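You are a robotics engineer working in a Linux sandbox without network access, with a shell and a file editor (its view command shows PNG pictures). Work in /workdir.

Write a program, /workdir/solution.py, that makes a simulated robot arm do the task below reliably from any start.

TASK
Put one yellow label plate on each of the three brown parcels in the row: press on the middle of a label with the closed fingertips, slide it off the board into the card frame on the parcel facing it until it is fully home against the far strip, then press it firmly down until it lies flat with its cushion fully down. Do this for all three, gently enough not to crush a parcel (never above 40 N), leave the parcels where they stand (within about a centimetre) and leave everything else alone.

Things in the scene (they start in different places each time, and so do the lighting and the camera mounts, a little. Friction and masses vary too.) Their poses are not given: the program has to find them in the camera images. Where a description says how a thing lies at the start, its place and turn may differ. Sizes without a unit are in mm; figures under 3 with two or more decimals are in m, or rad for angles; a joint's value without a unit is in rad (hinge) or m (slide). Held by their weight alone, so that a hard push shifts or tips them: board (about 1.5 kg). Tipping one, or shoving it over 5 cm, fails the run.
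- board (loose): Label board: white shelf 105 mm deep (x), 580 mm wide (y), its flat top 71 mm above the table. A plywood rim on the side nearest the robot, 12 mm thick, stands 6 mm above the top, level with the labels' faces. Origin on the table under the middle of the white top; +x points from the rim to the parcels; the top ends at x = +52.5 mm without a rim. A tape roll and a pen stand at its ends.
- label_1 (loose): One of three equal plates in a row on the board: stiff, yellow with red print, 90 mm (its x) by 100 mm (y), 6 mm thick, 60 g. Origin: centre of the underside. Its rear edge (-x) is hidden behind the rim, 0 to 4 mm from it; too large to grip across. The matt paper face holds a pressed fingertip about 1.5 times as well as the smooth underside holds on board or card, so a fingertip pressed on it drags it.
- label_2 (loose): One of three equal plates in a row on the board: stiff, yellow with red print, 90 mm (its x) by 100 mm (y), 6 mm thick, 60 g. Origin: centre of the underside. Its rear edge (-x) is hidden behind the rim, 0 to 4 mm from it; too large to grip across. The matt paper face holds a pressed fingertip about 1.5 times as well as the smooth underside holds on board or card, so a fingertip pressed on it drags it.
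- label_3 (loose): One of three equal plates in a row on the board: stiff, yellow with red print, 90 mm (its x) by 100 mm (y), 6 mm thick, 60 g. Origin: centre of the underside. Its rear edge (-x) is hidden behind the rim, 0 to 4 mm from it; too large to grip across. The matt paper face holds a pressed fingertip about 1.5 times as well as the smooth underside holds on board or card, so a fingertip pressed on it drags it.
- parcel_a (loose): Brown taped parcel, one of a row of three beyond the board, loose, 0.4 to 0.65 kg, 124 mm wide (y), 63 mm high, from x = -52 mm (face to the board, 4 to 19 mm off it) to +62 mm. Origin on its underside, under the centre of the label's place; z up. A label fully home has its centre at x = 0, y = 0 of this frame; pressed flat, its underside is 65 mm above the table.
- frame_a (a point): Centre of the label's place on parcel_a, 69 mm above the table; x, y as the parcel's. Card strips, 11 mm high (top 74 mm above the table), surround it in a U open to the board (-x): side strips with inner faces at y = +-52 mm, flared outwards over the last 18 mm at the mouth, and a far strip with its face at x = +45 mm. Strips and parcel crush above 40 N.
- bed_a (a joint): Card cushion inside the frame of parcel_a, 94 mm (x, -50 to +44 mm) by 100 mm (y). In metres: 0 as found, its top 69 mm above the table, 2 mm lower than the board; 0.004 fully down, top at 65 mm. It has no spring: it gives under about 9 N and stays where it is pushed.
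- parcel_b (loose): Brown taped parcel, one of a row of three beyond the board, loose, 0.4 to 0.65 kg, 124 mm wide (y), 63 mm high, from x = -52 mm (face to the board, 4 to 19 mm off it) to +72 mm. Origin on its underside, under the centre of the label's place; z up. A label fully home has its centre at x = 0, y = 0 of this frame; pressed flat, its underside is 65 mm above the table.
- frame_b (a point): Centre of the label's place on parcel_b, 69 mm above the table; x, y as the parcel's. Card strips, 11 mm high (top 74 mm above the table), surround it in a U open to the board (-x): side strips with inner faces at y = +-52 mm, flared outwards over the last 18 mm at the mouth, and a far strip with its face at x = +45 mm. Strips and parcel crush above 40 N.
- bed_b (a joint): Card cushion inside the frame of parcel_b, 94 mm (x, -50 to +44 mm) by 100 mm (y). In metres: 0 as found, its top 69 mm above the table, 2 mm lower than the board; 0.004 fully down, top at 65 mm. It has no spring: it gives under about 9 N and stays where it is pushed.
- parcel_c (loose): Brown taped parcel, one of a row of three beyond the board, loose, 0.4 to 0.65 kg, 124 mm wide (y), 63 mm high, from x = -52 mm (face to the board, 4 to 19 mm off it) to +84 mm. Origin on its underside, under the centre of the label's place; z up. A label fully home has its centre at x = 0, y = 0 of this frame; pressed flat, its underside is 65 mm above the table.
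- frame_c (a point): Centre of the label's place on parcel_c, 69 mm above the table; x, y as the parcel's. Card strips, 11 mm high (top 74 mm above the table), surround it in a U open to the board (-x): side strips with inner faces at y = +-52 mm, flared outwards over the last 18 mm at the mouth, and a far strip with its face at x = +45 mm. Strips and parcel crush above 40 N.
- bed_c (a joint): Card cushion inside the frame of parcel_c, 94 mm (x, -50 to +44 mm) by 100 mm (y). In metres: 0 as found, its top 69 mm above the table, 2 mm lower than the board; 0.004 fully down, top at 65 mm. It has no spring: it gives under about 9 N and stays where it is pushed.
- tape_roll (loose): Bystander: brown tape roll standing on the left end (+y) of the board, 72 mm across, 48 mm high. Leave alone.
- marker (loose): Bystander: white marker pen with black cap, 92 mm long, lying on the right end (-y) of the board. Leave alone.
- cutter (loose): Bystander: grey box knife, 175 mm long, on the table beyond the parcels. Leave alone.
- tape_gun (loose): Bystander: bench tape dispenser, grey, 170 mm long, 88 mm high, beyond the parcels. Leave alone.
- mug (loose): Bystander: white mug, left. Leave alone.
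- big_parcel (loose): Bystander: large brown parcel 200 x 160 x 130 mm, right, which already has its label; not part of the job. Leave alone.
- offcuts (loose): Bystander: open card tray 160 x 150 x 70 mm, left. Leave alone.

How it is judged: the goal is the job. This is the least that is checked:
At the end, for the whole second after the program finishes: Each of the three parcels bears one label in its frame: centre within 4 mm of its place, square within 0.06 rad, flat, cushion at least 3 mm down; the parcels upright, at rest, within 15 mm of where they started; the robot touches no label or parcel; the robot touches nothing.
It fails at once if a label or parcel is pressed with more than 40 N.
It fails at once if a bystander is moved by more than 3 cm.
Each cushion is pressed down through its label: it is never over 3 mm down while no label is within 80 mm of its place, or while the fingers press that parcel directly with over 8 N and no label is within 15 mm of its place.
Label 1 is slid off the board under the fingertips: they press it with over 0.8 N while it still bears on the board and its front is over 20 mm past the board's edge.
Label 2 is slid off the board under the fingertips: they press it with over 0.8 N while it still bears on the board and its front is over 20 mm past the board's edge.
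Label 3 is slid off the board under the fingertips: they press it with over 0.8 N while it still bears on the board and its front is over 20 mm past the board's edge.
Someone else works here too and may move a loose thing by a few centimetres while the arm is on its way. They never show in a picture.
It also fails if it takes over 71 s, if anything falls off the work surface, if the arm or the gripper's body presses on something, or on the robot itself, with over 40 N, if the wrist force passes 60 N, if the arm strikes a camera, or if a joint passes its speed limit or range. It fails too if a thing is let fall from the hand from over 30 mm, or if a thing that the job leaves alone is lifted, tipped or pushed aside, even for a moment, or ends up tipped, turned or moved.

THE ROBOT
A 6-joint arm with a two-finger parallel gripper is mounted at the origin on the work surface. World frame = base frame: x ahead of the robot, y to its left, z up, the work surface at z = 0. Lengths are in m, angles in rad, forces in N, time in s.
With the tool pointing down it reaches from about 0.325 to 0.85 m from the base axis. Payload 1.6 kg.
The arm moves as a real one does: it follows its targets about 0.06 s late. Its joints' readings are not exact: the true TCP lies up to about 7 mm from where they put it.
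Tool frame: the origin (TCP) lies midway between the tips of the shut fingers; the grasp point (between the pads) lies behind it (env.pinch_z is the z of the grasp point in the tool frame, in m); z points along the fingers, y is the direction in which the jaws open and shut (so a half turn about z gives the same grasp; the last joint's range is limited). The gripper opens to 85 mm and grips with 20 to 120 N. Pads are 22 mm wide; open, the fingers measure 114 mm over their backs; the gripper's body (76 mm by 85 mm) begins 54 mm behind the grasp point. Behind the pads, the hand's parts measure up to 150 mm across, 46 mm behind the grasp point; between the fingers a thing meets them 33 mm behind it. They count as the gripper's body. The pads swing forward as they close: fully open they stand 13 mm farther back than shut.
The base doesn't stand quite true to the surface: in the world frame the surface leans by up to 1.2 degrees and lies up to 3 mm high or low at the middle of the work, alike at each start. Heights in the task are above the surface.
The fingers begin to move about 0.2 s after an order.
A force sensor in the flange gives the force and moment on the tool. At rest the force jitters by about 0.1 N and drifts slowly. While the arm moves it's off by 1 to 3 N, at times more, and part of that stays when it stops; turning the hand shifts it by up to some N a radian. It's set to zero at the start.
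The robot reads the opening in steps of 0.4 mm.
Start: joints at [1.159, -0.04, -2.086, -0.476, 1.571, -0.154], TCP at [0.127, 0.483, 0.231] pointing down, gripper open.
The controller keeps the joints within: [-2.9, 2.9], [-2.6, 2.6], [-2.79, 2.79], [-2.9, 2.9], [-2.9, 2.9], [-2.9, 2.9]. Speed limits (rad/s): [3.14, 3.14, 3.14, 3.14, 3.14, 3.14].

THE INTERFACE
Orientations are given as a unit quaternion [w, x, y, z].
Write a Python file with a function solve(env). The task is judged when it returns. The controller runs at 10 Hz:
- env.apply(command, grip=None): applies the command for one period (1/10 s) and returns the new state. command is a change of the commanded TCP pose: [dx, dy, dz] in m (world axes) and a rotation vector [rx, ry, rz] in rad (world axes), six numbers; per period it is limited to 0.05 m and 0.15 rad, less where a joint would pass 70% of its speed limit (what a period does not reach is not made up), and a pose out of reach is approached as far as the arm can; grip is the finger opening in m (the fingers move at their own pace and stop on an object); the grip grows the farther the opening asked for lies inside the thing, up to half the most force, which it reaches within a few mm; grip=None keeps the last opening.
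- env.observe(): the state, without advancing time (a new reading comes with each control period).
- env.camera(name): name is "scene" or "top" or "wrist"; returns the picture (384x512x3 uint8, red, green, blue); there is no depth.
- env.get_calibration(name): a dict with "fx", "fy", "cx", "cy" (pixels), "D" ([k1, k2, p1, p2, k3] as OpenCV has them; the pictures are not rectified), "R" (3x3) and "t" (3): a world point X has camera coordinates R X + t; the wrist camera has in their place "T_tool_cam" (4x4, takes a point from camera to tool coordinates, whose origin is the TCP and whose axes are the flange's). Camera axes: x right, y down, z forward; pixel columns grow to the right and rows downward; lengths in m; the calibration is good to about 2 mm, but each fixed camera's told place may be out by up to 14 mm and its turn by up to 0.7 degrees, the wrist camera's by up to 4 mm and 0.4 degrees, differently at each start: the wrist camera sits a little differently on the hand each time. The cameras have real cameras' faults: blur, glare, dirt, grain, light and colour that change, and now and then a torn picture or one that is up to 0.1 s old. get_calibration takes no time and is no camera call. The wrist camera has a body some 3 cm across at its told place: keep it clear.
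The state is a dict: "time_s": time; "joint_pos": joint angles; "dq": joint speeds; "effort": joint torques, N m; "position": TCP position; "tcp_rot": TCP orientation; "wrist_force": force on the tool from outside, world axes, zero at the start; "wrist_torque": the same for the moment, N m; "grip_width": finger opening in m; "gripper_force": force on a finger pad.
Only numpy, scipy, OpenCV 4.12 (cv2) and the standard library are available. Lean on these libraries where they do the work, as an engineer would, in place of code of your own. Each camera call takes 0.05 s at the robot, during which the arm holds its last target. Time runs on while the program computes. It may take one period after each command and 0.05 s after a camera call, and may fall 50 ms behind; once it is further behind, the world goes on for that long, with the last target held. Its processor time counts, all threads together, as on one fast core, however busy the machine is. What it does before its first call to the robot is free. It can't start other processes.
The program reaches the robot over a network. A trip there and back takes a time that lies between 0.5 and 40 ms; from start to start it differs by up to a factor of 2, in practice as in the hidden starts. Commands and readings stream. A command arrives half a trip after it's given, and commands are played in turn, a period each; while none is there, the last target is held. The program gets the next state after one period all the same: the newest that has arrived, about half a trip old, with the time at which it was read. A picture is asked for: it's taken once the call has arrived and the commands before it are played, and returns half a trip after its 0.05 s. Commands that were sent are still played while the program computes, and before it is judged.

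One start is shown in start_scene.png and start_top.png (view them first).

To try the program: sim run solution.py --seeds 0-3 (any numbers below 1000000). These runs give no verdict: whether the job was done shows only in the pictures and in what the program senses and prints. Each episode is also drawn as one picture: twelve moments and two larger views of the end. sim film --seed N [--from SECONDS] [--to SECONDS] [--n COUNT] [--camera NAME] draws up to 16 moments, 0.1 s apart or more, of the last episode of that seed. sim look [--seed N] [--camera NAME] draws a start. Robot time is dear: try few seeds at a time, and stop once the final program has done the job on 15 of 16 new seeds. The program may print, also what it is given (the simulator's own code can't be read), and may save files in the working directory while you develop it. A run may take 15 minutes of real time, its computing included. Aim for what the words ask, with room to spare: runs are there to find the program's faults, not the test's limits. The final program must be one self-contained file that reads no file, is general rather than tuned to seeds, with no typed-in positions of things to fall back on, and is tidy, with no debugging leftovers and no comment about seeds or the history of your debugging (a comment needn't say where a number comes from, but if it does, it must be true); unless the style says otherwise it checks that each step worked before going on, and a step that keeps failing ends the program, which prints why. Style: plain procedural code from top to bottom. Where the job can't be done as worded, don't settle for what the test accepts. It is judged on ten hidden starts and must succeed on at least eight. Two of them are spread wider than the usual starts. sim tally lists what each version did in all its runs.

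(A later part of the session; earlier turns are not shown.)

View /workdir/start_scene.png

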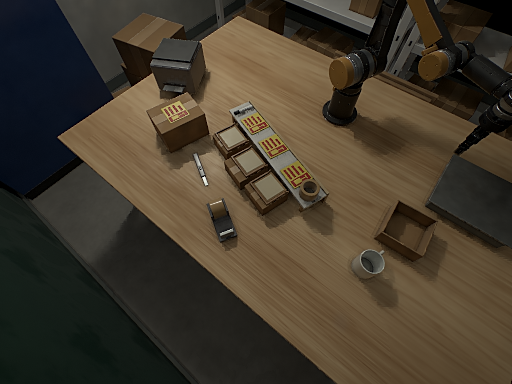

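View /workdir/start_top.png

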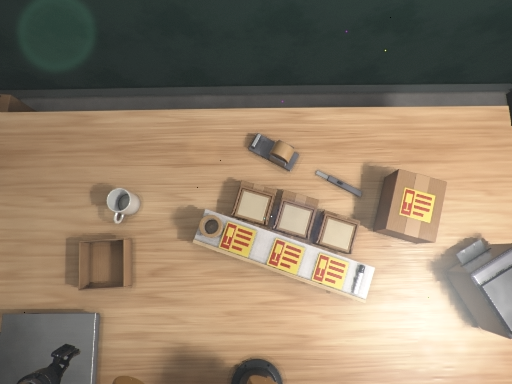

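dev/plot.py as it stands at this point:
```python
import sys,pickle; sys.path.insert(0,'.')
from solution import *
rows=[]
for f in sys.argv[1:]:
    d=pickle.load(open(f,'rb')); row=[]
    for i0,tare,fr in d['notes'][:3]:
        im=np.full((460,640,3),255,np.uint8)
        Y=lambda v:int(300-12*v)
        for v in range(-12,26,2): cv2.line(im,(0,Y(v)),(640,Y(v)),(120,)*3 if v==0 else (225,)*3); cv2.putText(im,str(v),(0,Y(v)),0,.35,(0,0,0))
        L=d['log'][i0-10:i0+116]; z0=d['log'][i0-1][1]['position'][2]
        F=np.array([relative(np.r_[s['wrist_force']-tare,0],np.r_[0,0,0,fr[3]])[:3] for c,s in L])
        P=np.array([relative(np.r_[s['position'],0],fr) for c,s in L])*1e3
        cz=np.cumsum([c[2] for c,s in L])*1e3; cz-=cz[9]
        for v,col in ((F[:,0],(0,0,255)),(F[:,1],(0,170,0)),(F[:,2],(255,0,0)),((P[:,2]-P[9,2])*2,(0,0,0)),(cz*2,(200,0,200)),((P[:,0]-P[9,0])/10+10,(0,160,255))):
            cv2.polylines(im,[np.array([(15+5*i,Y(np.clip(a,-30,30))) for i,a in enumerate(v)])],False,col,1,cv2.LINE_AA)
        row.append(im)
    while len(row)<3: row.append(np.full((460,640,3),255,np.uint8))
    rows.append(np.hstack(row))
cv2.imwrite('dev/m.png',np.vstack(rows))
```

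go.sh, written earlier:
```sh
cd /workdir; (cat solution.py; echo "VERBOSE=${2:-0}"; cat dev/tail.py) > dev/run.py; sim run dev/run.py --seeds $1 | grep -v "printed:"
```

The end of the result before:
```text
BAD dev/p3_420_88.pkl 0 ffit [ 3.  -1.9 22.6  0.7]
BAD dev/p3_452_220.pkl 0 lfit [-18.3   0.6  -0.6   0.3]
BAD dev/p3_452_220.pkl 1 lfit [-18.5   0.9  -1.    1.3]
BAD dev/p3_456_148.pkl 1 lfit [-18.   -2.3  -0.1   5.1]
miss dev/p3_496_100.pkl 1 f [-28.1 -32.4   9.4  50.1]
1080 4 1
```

```bash
cd /workdir; bash dev/go.sh 0-2 1; python3 dev/plot.py dev/log_89292.pkl dev/log_59491.pkl dev/log_32633.pkl
```

```text
seed 0: ran (50.16 s, 0.2 s of it while the program computed)
  peaks (forces smoothed over 0.04 s; joint_speed as a share of its limit): {'wrist_N': 21.49, 'joint_speed': 0.41}
    normal 6 [0.3 6.8]
    row [467.6 -76.1  87.2 -64.2] corr [-8.8 -6.8 -8.4 -0.1 -7.5  2.7]
    pair t=3.4 [-116.7   19.9    7.6  -74.6] moved [0.1 0.2] [-0.2  0.1]
       4.9 [-116.4   19.9    8.1  -75.2] [-0.9 -1.5 -7.6  0.2] [ 0.  -1.2  0.   0.9] True 3
       7.5 [-107.5   11.5    8.   -36.4] [-0.8 -1.1  1.7  0.1] [ 0.  -1.3 -0.   1.4] True 4
       8.1 [-97.1   0.8   8.1   1.3] [-0.8 -1.1  1.7  0.7] [ 0.1 -1.6 -0.1  0.6] True 5
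       8.7 [-86.2  -0.7   8.1   5.6] [-0.9 -1.3  1.8 10.4] [ 0.1 -1.6 -0.1  0.6] False 6
       9.2 [-73.9   0.    8.    0.4] [-0.9 -1.2  1.8 10.5] [ 0.1 -1.6 -0.1  0.6] False 7
       9.8 [-62.   -0.1   8.   -1.2] [-0.9 -1.2  1.8  9.9] [ 0.1 -1.6 -0.2  1.1] True 8
       10.3 [-49.9   0.1   7.4  -0.7] [-0.7 -1.3  1.5  8.7] [ 0.1 -1.6 -0.3  0.8] True 9
       10.9 [-38.    0.    7.   -0.8] [-0.8 -1.3  1.4  7.7] [ 0.1 -1.7 -0.3  0.5] True 10
       11.6 [-26.2   0.    6.8   4.1] [-0.8 -1.2  1.4 10.7] [ 0.1 -1.7 -0.4 -0.5] True 11
       12.4 [-14.    0.2   6.4   8.8] [-0.9 -1.2  1.4 19. ] [ 0.1 -1.7 -0.4 -0.5] False 12
       13.5 [-9.2  0.8  5.5 -1.9] [-6.9 -0.1  1.6 16.8] [ 0.1 -1.7 -0.4 -0.5] False 13
       14.0 [-4.2  0.6  5.5  1.2] [-6.9 -0.4  1.6 16.8] [ 0.1 -1.7 -0.4 -0.5] False 14
       14.8 [-0.3  0.1  5.1  2.1] [-8.8 -0.7  1.3 18.8] [ 0.1 -1.7 -0.4 -0.5] False 15
       17.5 [-0.4  0.3  1.1  1.4] [-10.2  -1.3 -15.   17.4] [ 0.1 -1.7 -0.4 -0.5] False 16
      END [-0.4  0.3  1.1  1.4] seatx -0.3 travel 4.2 maxy 0.8 maxyaw 9 slip [-8.   0.9 18.6] frame [ 0.1 -1.7 -0.5] looks 14
    pair t=19.1 [-122.3   -5.9    8.   -29.2] moved [0.1 0.3] [ 0.9 -0.9]
       20.7 [-122.    -5.9    8.8  -28.2] [-0.3 -1.  -6.7  0.8] [-0.   0.2  0.   1. ] True 18
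       23.0 [-109.6   -2.3    8.6  -14. ] [ 0.1 -1.4  1.8  0.4] [-0.  -0.1  0.1  1.2] True 19
       23.7 [-97.    0.3   8.5   0.9] [ 0.1 -1.3  1.8  3.4] [-0.  -0.2  0.   0.9] True 20
       24.2 [-85.2   0.7   8.4   4.3] [ 0.1 -1.3  1.8  3.5] [-0.  -0.2  0.   0.9] False 21
       24.8 [-73.4   0.4   8.3   2.2] [ 0.1 -1.3  1.8  3.9] [-0.  -0.2  0.   0.9] False 22
       25.3 [-61.3   0.3   8.1  -1.3] [ 0.1 -1.3  1.6  3. ] [-0.1 -0.4 -0.   1.6] True 23
       25.9 [-49.2   0.    7.6  -0.5] [ 0.3 -1.4  1.5  3.8] [-0.1 -0.4 -0.1  1.1] True 24
       26.4 [-37.2  -0.    7.4   0.6] [ 0.2 -1.4  1.5  4.7] [-0.1 -0.5 -0.2  1. ] True 25
       27.2 [-25.5  -0.    7.1   2.4] [ 0.2 -1.3  1.4  5.1] [-0.1 -0.5 -0.3 -0.4] True 26
       28.6 [-15.9   0.1   6.1  -1.8] [-3.3 -2.6  1.7  4.2] [-0.1 -0.5 -0.3 -0.4] False 27
       29.4 [-4.1 -0.   6.   2.2] [-3.3 -2.6  1.7  6. ] [-0.1 -0.5 -0.3 -0.4] False 28
       30.1 [ 0.  -0.   5.9  1.3] [-5.1 -2.6  1.6  4.8] [-0.1 -0.5 -0.3 -0.4] False 29
       32.7 [-0.1  0.   1.8  1.4] [ -6.4  -0.3 -14.5   8.8] [-0.1 -0.5 -0.3 -0.4] False 30
      END [-0.1  0.   1.8  1.4] seatx 0.0 travel 4.2 maxy 0.7 maxyaw 4 slip [-4.8 -1.6  4. ] frame [-0.1 -0.5 -0.4] looks 13
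    pair t=34.5 [-124.2    6.6    6.8    9.6] moved [-1.   0.3] [-1.1 -1. ]
       36.1 [-124.     6.6    8.    13.1] [-0.5 -1.4 -6.5  4. ] [-0.  -1.  -0.1  1.4] True 32
       38.4 [-110.6    3.2    8.1    9.5] [-0.  -1.4  1.7  7.2] [-0.  -1.1 -0.1  0.5] True 33
       39.1 [-97.1  -0.2   8.1  -0.1] [-0.  -1.4  1.7  6.8] [-0.  -1.2 -0.2  0.1] True 34
       39.6 [-85.1  -0.    8.    0.2] [ 0.  -1.5  1.8  7.2] [-0.  -1.2 -0.2  0.1] False 35
       40.2 [-73.1   0.    7.9  -0.3] [ 0.  -1.5  1.7  6.8] [-0.  -1.2 -0.2  0.1] False 36
       40.8 [-61.    0.3   7.6  -2.3] [ 0.1 -1.5  1.5  6.4] [-0.  -1.3 -0.3  1.9] True 37
       41.3 [-49.1   0.1   7.3   2.3] [ 0.2 -1.5  1.4  8.5] [ 0.1 -1.3 -0.4  1.8] True 38
       41.9 [-36.9   0.    7.    1.7] [ 0.1 -1.5  1.4  9. ] [ 0.1 -1.3 -0.5  0.7] True 39
       42.6 [-25.3  -0.    6.7   0.3] [ 0.1 -1.5  1.4  8.5] [ 0.1 -1.3 -0.5 -0.1] True 40
       43.9 [-14.5  -0.6   5.7   5.6] [-2.2 -1.9  1.6 13.1] [ 0.1 -1.3 -0.5 -0.1] False 41
       44.6 [-3.8  0.   5.6  0.7] [-2.2 -1.9  1.6 13.8] [ 0.1 -1.3 -0.5 -0.1] False 42
       45.4 [-0.1  0.   5.5 -1.5] [-4.1 -1.9  1.5 12.2] [ 0.1 -1.3 -0.5 -0.1] False 43
       47.9 [-0.4  0.5  1.4  0.1] [ -5.3  -2.1 -14.1  13.4] [ 0.1 -1.3 -0.5 -0.1] False 44
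      END [-0.4  0.5  1.4  0.1] seatx -0.1 travel 4.2 maxy 0.6 maxyaw 6 slip [-3.6 -0.5  8.2] frame [ 0.1 -1.3 -0.1] looks 13
    All three labels are home and pressed down.
    /workdir/dev/log_89292.pkl shots 46 looks 40
seed 1: ran (50.4 s, 0.19 s of it while the program computed)
  peaks (forces smoothed over 0.04 s; joint_speed as a share of its limit): {'wrist_N': 21.88, 'joint_speed': 0.29}
    normal 6 [-0.9  8.6]
    row [497.3 137.   85.3  55.2] corr [  8.  -15.4   9.3 -15.    8.4 -11.6]
    pair t=3.1 [-122.8   -9.9    9.    24.5] moved [0.2 0. ] [-0.1 -0. ]
       4.7 [-122.7   -9.8    8.6   23.4] [-0.1 -1.1 -7.6 -0.9] [ 0.1 -0.4 -0.1  0.3] True 3
       7.2 [-110.    -5.3    8.5    7.3] [ 0.1 -1.2  1.5 -6.3] [ 0.1 -0.4 -0.1 -1. ] True 4
       7.9 [-97.3  -0.2   8.3   1. ] [ 0.1 -1.2  1.5 -5.7] [ 0.2 -0.4 -0.1 -1.5] True 5
       8.4 [-86.    1.6   8.2   3.3] [ 0.1 -1.2  1.4 -5.9] [ 0.2 -0.4 -0.1 -1.5] False 6
       9.0 [-74.   -0.    8.1  -0.2] [ 0.1 -1.2  1.5 -6. ] [ 0.2 -0.4 -0.1 -1.5] False 7
       9.6 [-62.    0.1   8.   -1.8] [ 0.1 -1.2  1.4 -5.9] [ 0.3 -0.8 -0.2  0.3] True 8
       10.1 [-50.   -0.1   7.6  -2.3] [ 0.3 -1.3  1.3 -9. ] [ 0.3 -0.9 -0.4 -0.5] True 9
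       10.7 [-38.    0.1   7.4  -1.8] [  0.2  -1.3   1.3 -10.4] [ 0.3 -1.  -0.4 -0.1] True 10
       11.4 [-26.3   0.1   7.2   0.4] [  0.2  -1.3   1.3 -10.1] [ 0.3 -1.1 -0.5 -0.1] True 11
       12.9 [-17.4   0.6   6.    3.8] [-4.2 -2.2  1.4 -3.4] [ 0.3 -1.1 -0.5 -0.1] False 12
       13.6 [-6.2  0.1  5.9 -4.9] [ -4.4  -2.    1.3 -10.9] [ 0.3 -1.1 -0.5 -0.1] False 13
       14.7 [ 0.4  0.4  5.8 -7.1] [ -6.6  -1.2   1.3 -10.7] [ 0.3 -1.1 -0.5 -0.1] False 14
       17.3 [-0.2  0.4  1.8 -4.7] [ -7.8  -2.8 -14.3 -10. ] [ 0.3 -1.1 -0.5 -0.1] False 15
      END [-0.2  0.4  1.8 -4.7] seatx 0.4 travel 4.2 maxy 1.6 maxyaw 7 slip [-6.5 -0.  -9.7] frame [ 0.3 -1.1 -0.1] looks 13
    pair t=19.0 [-124.6   10.3    9.9  -59.9] moved [1.1 0. ] [ 0.6 -0. ]
       20.5 [-124.7   10.4    9.3  -60.8] [-1.2  0.9 -8.2  2.5] [ 0.1 -0.   0.1  1.6] True 17
       23.1 [-112.4    6.4    9.1  -31.9] [-0.6  0.4  1.4 -2.2] [ 0.1 -0.5  0.2  1.2] True 18
       23.8 [-97.1   0.6   8.9   0.9] [-0.7  0.5  1.3 -2.3] [ 0.1 -0.7  0.3  0.2] True 19
       24.4 [-84.5  -0.5   8.8   1. ] [-0.7  0.4  1.3 -0.7] [ 0.1 -0.7  0.3  0.2] False 20
       24.9 [-72.9   0.1   8.7  -0.4] [-0.7  0.5  1.3 -1.4] [ 0.1 -0.7  0.3  0.2] False 21
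       25.5 [-60.7   0.1   8.4  -4.3] [-0.4  0.3  1.2 -4.4] [ 0.2 -1.   0.2  1.3] True 22
       26.0 [-48.7  -0.    8.   -8.7] [ -0.5   0.3   1.2 -13.3] [ 0.1 -1.1  0.1  1. ] True 23
       26.6 [-36.7   0.2   7.7  -1.5] [ -0.6   0.3   1.2 -14.8] [-0.  -1.2  0.   1.2] True 24
       27.3 [-25.    0.1   7.6   3.7] [ -0.6   0.3   1.2 -10.9] [-0.1 -1.3 -0.1  1.4] True 25
       28.7 [-16.    2.1   6.4  -1.9] [ -4.8   0.8   1.3 -11.6] [-0.1 -1.3 -0.1  1.4] False 26
       29.4 [-7.5 -1.9  6.3 -7. ] [ -7.8   0.1   1.3 -19.8] [-0.1 -1.3 -0.1  1.4] False 27
       29.8 [-3.8 -1.   6.3 -2.8] [ -7.8   0.1   1.2 -20.7] [-0.1 -1.3 -0.1  1.4] False 28
       30.5 [ 0.2 -0.1  6.3 -1.6] [ -9.   -0.    1.4 -22.6] [-0.1 -1.3 -0.1  1.4] False 29
       33.3 [-0.2 -0.3  2.3 -3.7] [-11.3   3.3 -14.  -21.6] [-0.1 -1.3 -0.1  1.4] False 30
      END [-0.2 -0.3  2.3 -3.7] seatx 0.2 travel 4.2 maxy 2.1 maxyaw 9 slip [ -7.8  -0.9 -25.2] frame [-0.1 -1.3  1.4] looks 14
    pair t=35.2 [-118.8   -3.7    7.3   25.3] moved [-0.7 -0.1] [-0.7 -1.3]
       36.8 [-118.4   -3.6    8.3   23. ] [-0.1 -0.9 -6.7 -1.1] [ 0.  -0.4 -0.1  1.5] True 32
       39.4 [-97.3  -0.5   8.2  -3. ] [ 0.2 -0.7  1.4 -4.8] [ 0.1 -0.4 -0.2 -0.1] True 33
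       40.0 [-85.3   0.5   8.   -0.6] [ 0.2 -0.7  1.4 -5.9] [ 0.1 -0.4 -0.2 -0.1] False 34
       40.5 [-73.3  -0.2   7.9  -0.2] [ 0.2 -0.7  1.4 -5.6] [ 0.1 -0.4 -0.2 -0.1] False 35
       41.1 [-61.2   0.3   8.   -1.8] [ 0.2 -0.7  1.4 -6. ] [ 0.1 -0.6 -0.3  1.5] True 36
       41.6 [-49.2  -0.1   7.5  -2.7] [ 0.4 -0.8  1.1 -8.5] [ 0.1 -0.7 -0.5  1.6] True 37
       42.2 [-37.3   0.    7.3  -2.2] [  0.4  -0.8   1.3 -10.3] [ 0.1 -0.8 -0.6  1.9] True 38
       42.9 [-25.5   0.    7.2   0.9] [ 0.4 -0.8  1.3 -9.9] [ 0.1 -0.8 -0.7  1.4] True 39
       43.7 [-14.    0.3   6.    6.8] [ 0.2 -1.1  1.4 -3.1] [ 0.1 -0.8 -0.7  1.4] False 40
       44.9 [-3.3 -0.5  5.9 -1.2] [-0.3 -1.5  1.4 -4.7] [ 0.1 -0.8 -0.7  1.4] False 41
       45.6 [ 0.2 -0.3  5.7 -2.9] [-1.9 -1.6  1.3 -7. ] [ 0.1 -0.8 -0.7  1.4] False 42
       48.1 [ 0.1 -0.3  1.9 -1.4] [ -2.9  -1.9 -14.3  -5.7] [ 0.1 -0.8 -0.7  1.4] False 43
      END [ 0.1 -0.3  1.9 -1.4] seatx 0.2 travel 4.2 maxy 0.5 maxyaw 7 slip [-1.8 -0.6 -5.8] frame [ 0.1 -0.8  1.4] looks 12
    All three labels are home and pressed down.
    /workdir/dev/log_59491.pkl shots 45 looks 39
seed 2: ran (49.53 s, 0.27 s of it while the program computed)
  peaks (forces smoothed over 0.04 s; joint_speed as a share of its limit): {'wrist_N': 21.02, 'joint_speed': 0.4}
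    normal 6 [ 0.3 22. ]
    row [422.6 -38.4  86.2 -23.4] corr [-12.4  -1.9 -13.4  -2.4 -13.4  -0.9]
    pair t=3.4 [-120.3    5.9    8.5  -38. ] moved [ 0.2 -0.1] [-0.2  0. ]
       4.9 [-120.5    5.9    8.   -38. ] [-1.5 -0.1 -8.6 -1.9] [-0.   0.3 -0.1 -0.7] True 3
       7.3 [-109.1    3.2    7.9  -17.3] [-1.4  0.2  0.2 -2.4] [-0.   0.2 -0.2 -1.9] True 4
       7.9 [-97.    0.    7.9  -1.5] [-1.4  0.2  0.3 -3.8] [-0.1  0.1 -0.3 -2.1] True 5
       8.5 [-85.2  -0.1   7.9  -1.6] [-1.4  0.2  0.3 -4.4] [-0.1  0.1 -0.3 -2.1] False 6
       9.0 [-73.1  -0.    7.8  -0.3] [-1.4  0.2  0.3 -4.9] [-0.1  0.1 -0.3 -2.1] False 7
       9.6 [-61.    0.2   7.8  -3. ] [-1.3  0.1  0.3 -4.7] [-0.1  0.2 -0.4  1.1] True 8
       10.1 [-49.   -0.2   7.4  -2.5] [-1.2  0.1  0.1 -7.5] [-0.1  0.2 -0.5  0.7] True 9
       10.7 [-37.   -0.    7.1   2.4] [-1.2  0.1  0.2 -6.1] [-0.1  0.2 -0.6 -0.2] True 10
       11.4 [-25.1   0.    6.8   3.1] [-1.3  0.1  0.1 -3.7] [-0.   0.3 -0.7 -1.3] True 11
       12.6 [-13.3  -0.6   5.7   0.2] [-2.2 -0.2  0.2 -5.6] [-0.   0.3 -0.7 -1.3] False 12
       13.3 [-4.2  1.1  5.6 -5.2] [-2.2 -0.3  0.2 -7.5] [-0.   0.3 -0.7 -1.3] False 13
       14.2 [-0.1  1.5  5.5 -5.4] [ -3.9   0.    0.3 -13.3] [-0.   0.3 -0.7 -1.3] False 14
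       16.7 [-0.2  1.3  1.5 -4.5] [ -5.1   1.3 -16.6 -11.4] [-0.   0.3 -0.7 -1.3] False 15
      END [-0.2  1.3  1.5 -4.5] seatx -0.1 travel 4.1 maxy 1.5 maxyaw 5 slip [ -2.4   0.2 -11.4] frame [-0.   0.3 -1.3] looks 13
    pair t=18.4 [-119.8   -6.3    8.5   38.9] moved [0.6 0.5] [0.1 0.5]
       19.9 [-120.2   -6.1    7.9   38.1] [-1.2  1.  -8.3  2.1] [-0.1  0.5 -0.2  1.3] True 17
       22.6 [-97.1  -0.9   7.9   2. ] [-0.7  0.6  0.2 -0.6] [-0.1  0.5 -0.3 -0.4] True 18
       23.1 [-85.4   0.5   7.7  -1.2] [-0.7  0.6  0.3 -2.8] [-0.1  0.5 -0.3 -0.4] False 19
       23.7 [-73.4  -0.    7.6   0.9] [-0.7  0.6  0.3 -1.7] [-0.1  0.5 -0.3 -0.4] False 20
       24.2 [-61.3   0.3   7.6  -2.6] [-0.6  0.6  0.2 -2.5] [-0.2  0.4 -0.5  1.6] True 21
       24.8 [-49.1  -0.2   7.3   0.7] [-0.5  0.5  0.  -1.8] [-0.2  0.3 -0.7  1.4] True 22
       25.3 [-37.2   0.1   7.    0.1] [-0.5  0.6  0.  -3.1] [-0.2  0.3 -0.8  0.1] True 23
       26.1 [-24.9  -0.8   6.9   0.1] [-0.5  0.6  0.  -2.7] [-0.2  0.2 -0.9 -1. ] True 24
       27.7 [-14.    0.8   5.1  -0.5] [-1.7  1.9  0.2 -4. ] [-0.2  0.2 -0.9 -1. ] False 25
       28.4 [-4.2 -0.   5.1 -4.3] [-1.7  1.9  0.2 -7.4] [-0.2  0.2 -0.9 -1. ] False 26
       29.2 [-0.2 -0.1  5.  -2.6] [-3.6  1.8  0.2 -8. ] [-0.2  0.2 -0.9 -1. ] False 27
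       31.7 [-0.4 -0.2  1.5 -2.6] [ -6.1   3.5 -16.8  -5.4] [-0.2  0.2 -0.9 -1. ] False 28
      END [-0.4 -0.2  1.5 -2.6] seatx -0.2 travel 3.7 maxy 0.8 maxyaw 4 slip [ -2.5   0.8 -10.1] frame [-0.2  0.2 -1. ] looks 12
    pair t=33.5 [-125.2    6.7    8.3  -49. ] moved [-0.9 -1.1] [-0.6 -1.3]
       35.1 [-125.2    6.7    8.6  -52.1] [-0.9  0.1 -7.4 -4. ] [-0.1  0.3 -0.  -0.2] True 30
       37.3 [-111.8    3.6    8.5  -28.8] [-0.4  0.3  0.2 -5. ] [-0.1  0.2 -0.  -1. ] True 31
       38.0 [-97.    0.6   8.5   0.4] [-0.4  0.3  0.2 -4. ] [ 0.1  0.  -0.1 -0.2] True 32
       38.5 [-85.4   0.1   8.5   2.6] [-0.4  0.2  0.3 -2.7] [ 0.1  0.  -0.1 -0.2] False 33
       39.1 [-73.1  -0.1   8.4  -1.1] [-0.4  0.2  0.3 -3.7] [ 0.1  0.  -0.1 -0.2] False 34
       39.6 [-61.   -0.2   8.1  -3.7] [-0.2  0.2  0.  -6.2] [-0.   0.2 -0.2  1. ] True 35
       40.2 [-48.9   0.1   7.7  -1.9] [-0.2  0.2 -0.  -8.8] [-0.1  0.2 -0.3  0.5] True 36
       40.8 [-36.7  -0.    7.5   3.3] [-0.2  0.2  0.1 -6.6] [-0.1  0.2 -0.4 -0.6] True 37
       41.5 [-24.9  -0.1   7.3   3.4] [-0.2  0.2  0.1 -4.3] [-0.2  0.3 -0.5 -1.7] True 38
       42.8 [-18.    1.4   6.2  -2.7] [-6.6  1.9  0.2 -7.4] [-0.2  0.3 -0.5 -1.7] False 39
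       43.6 [-6.5  0.   6.1  0.4] [-6.6  1.9  0.2 -8. ] [-0.2  0.3 -0.5 -1.7] False 40
       44.7 [-0.2  0.   6.  -0.6] [-8.6  2.   0.2 -8.6] [-0.2  0.3 -0.5 -1.7] False 41
       47.2 [-0.   0.3  2.  -3.5] [-10.3   1.2 -16.2 -11.4] [-0.2  0.3 -0.5 -1.7] False 42
      END [-0.   0.3  2.  -3.5] seatx -0.2 travel 4.2 maxy 1.4 maxyaw 4 slip [-7.7  1.9 -4.6] frame [-0.2  0.3 -1.7] looks 13
    All three labels are home and pressed down.
    /workdir/dev/log_32633.pkl shots 44 looks 38
seed 0 drawn, picture: /workdir/pics/film_31_0.png
seed 1 drawn, picture: /workdir/pics/film_31_1.png
seed 2 drawn, picture: /workdir/pics/film_31_2.png
3 run
```

View /workdir/dev/m.png

View /workdir/pics/film_31_1.png

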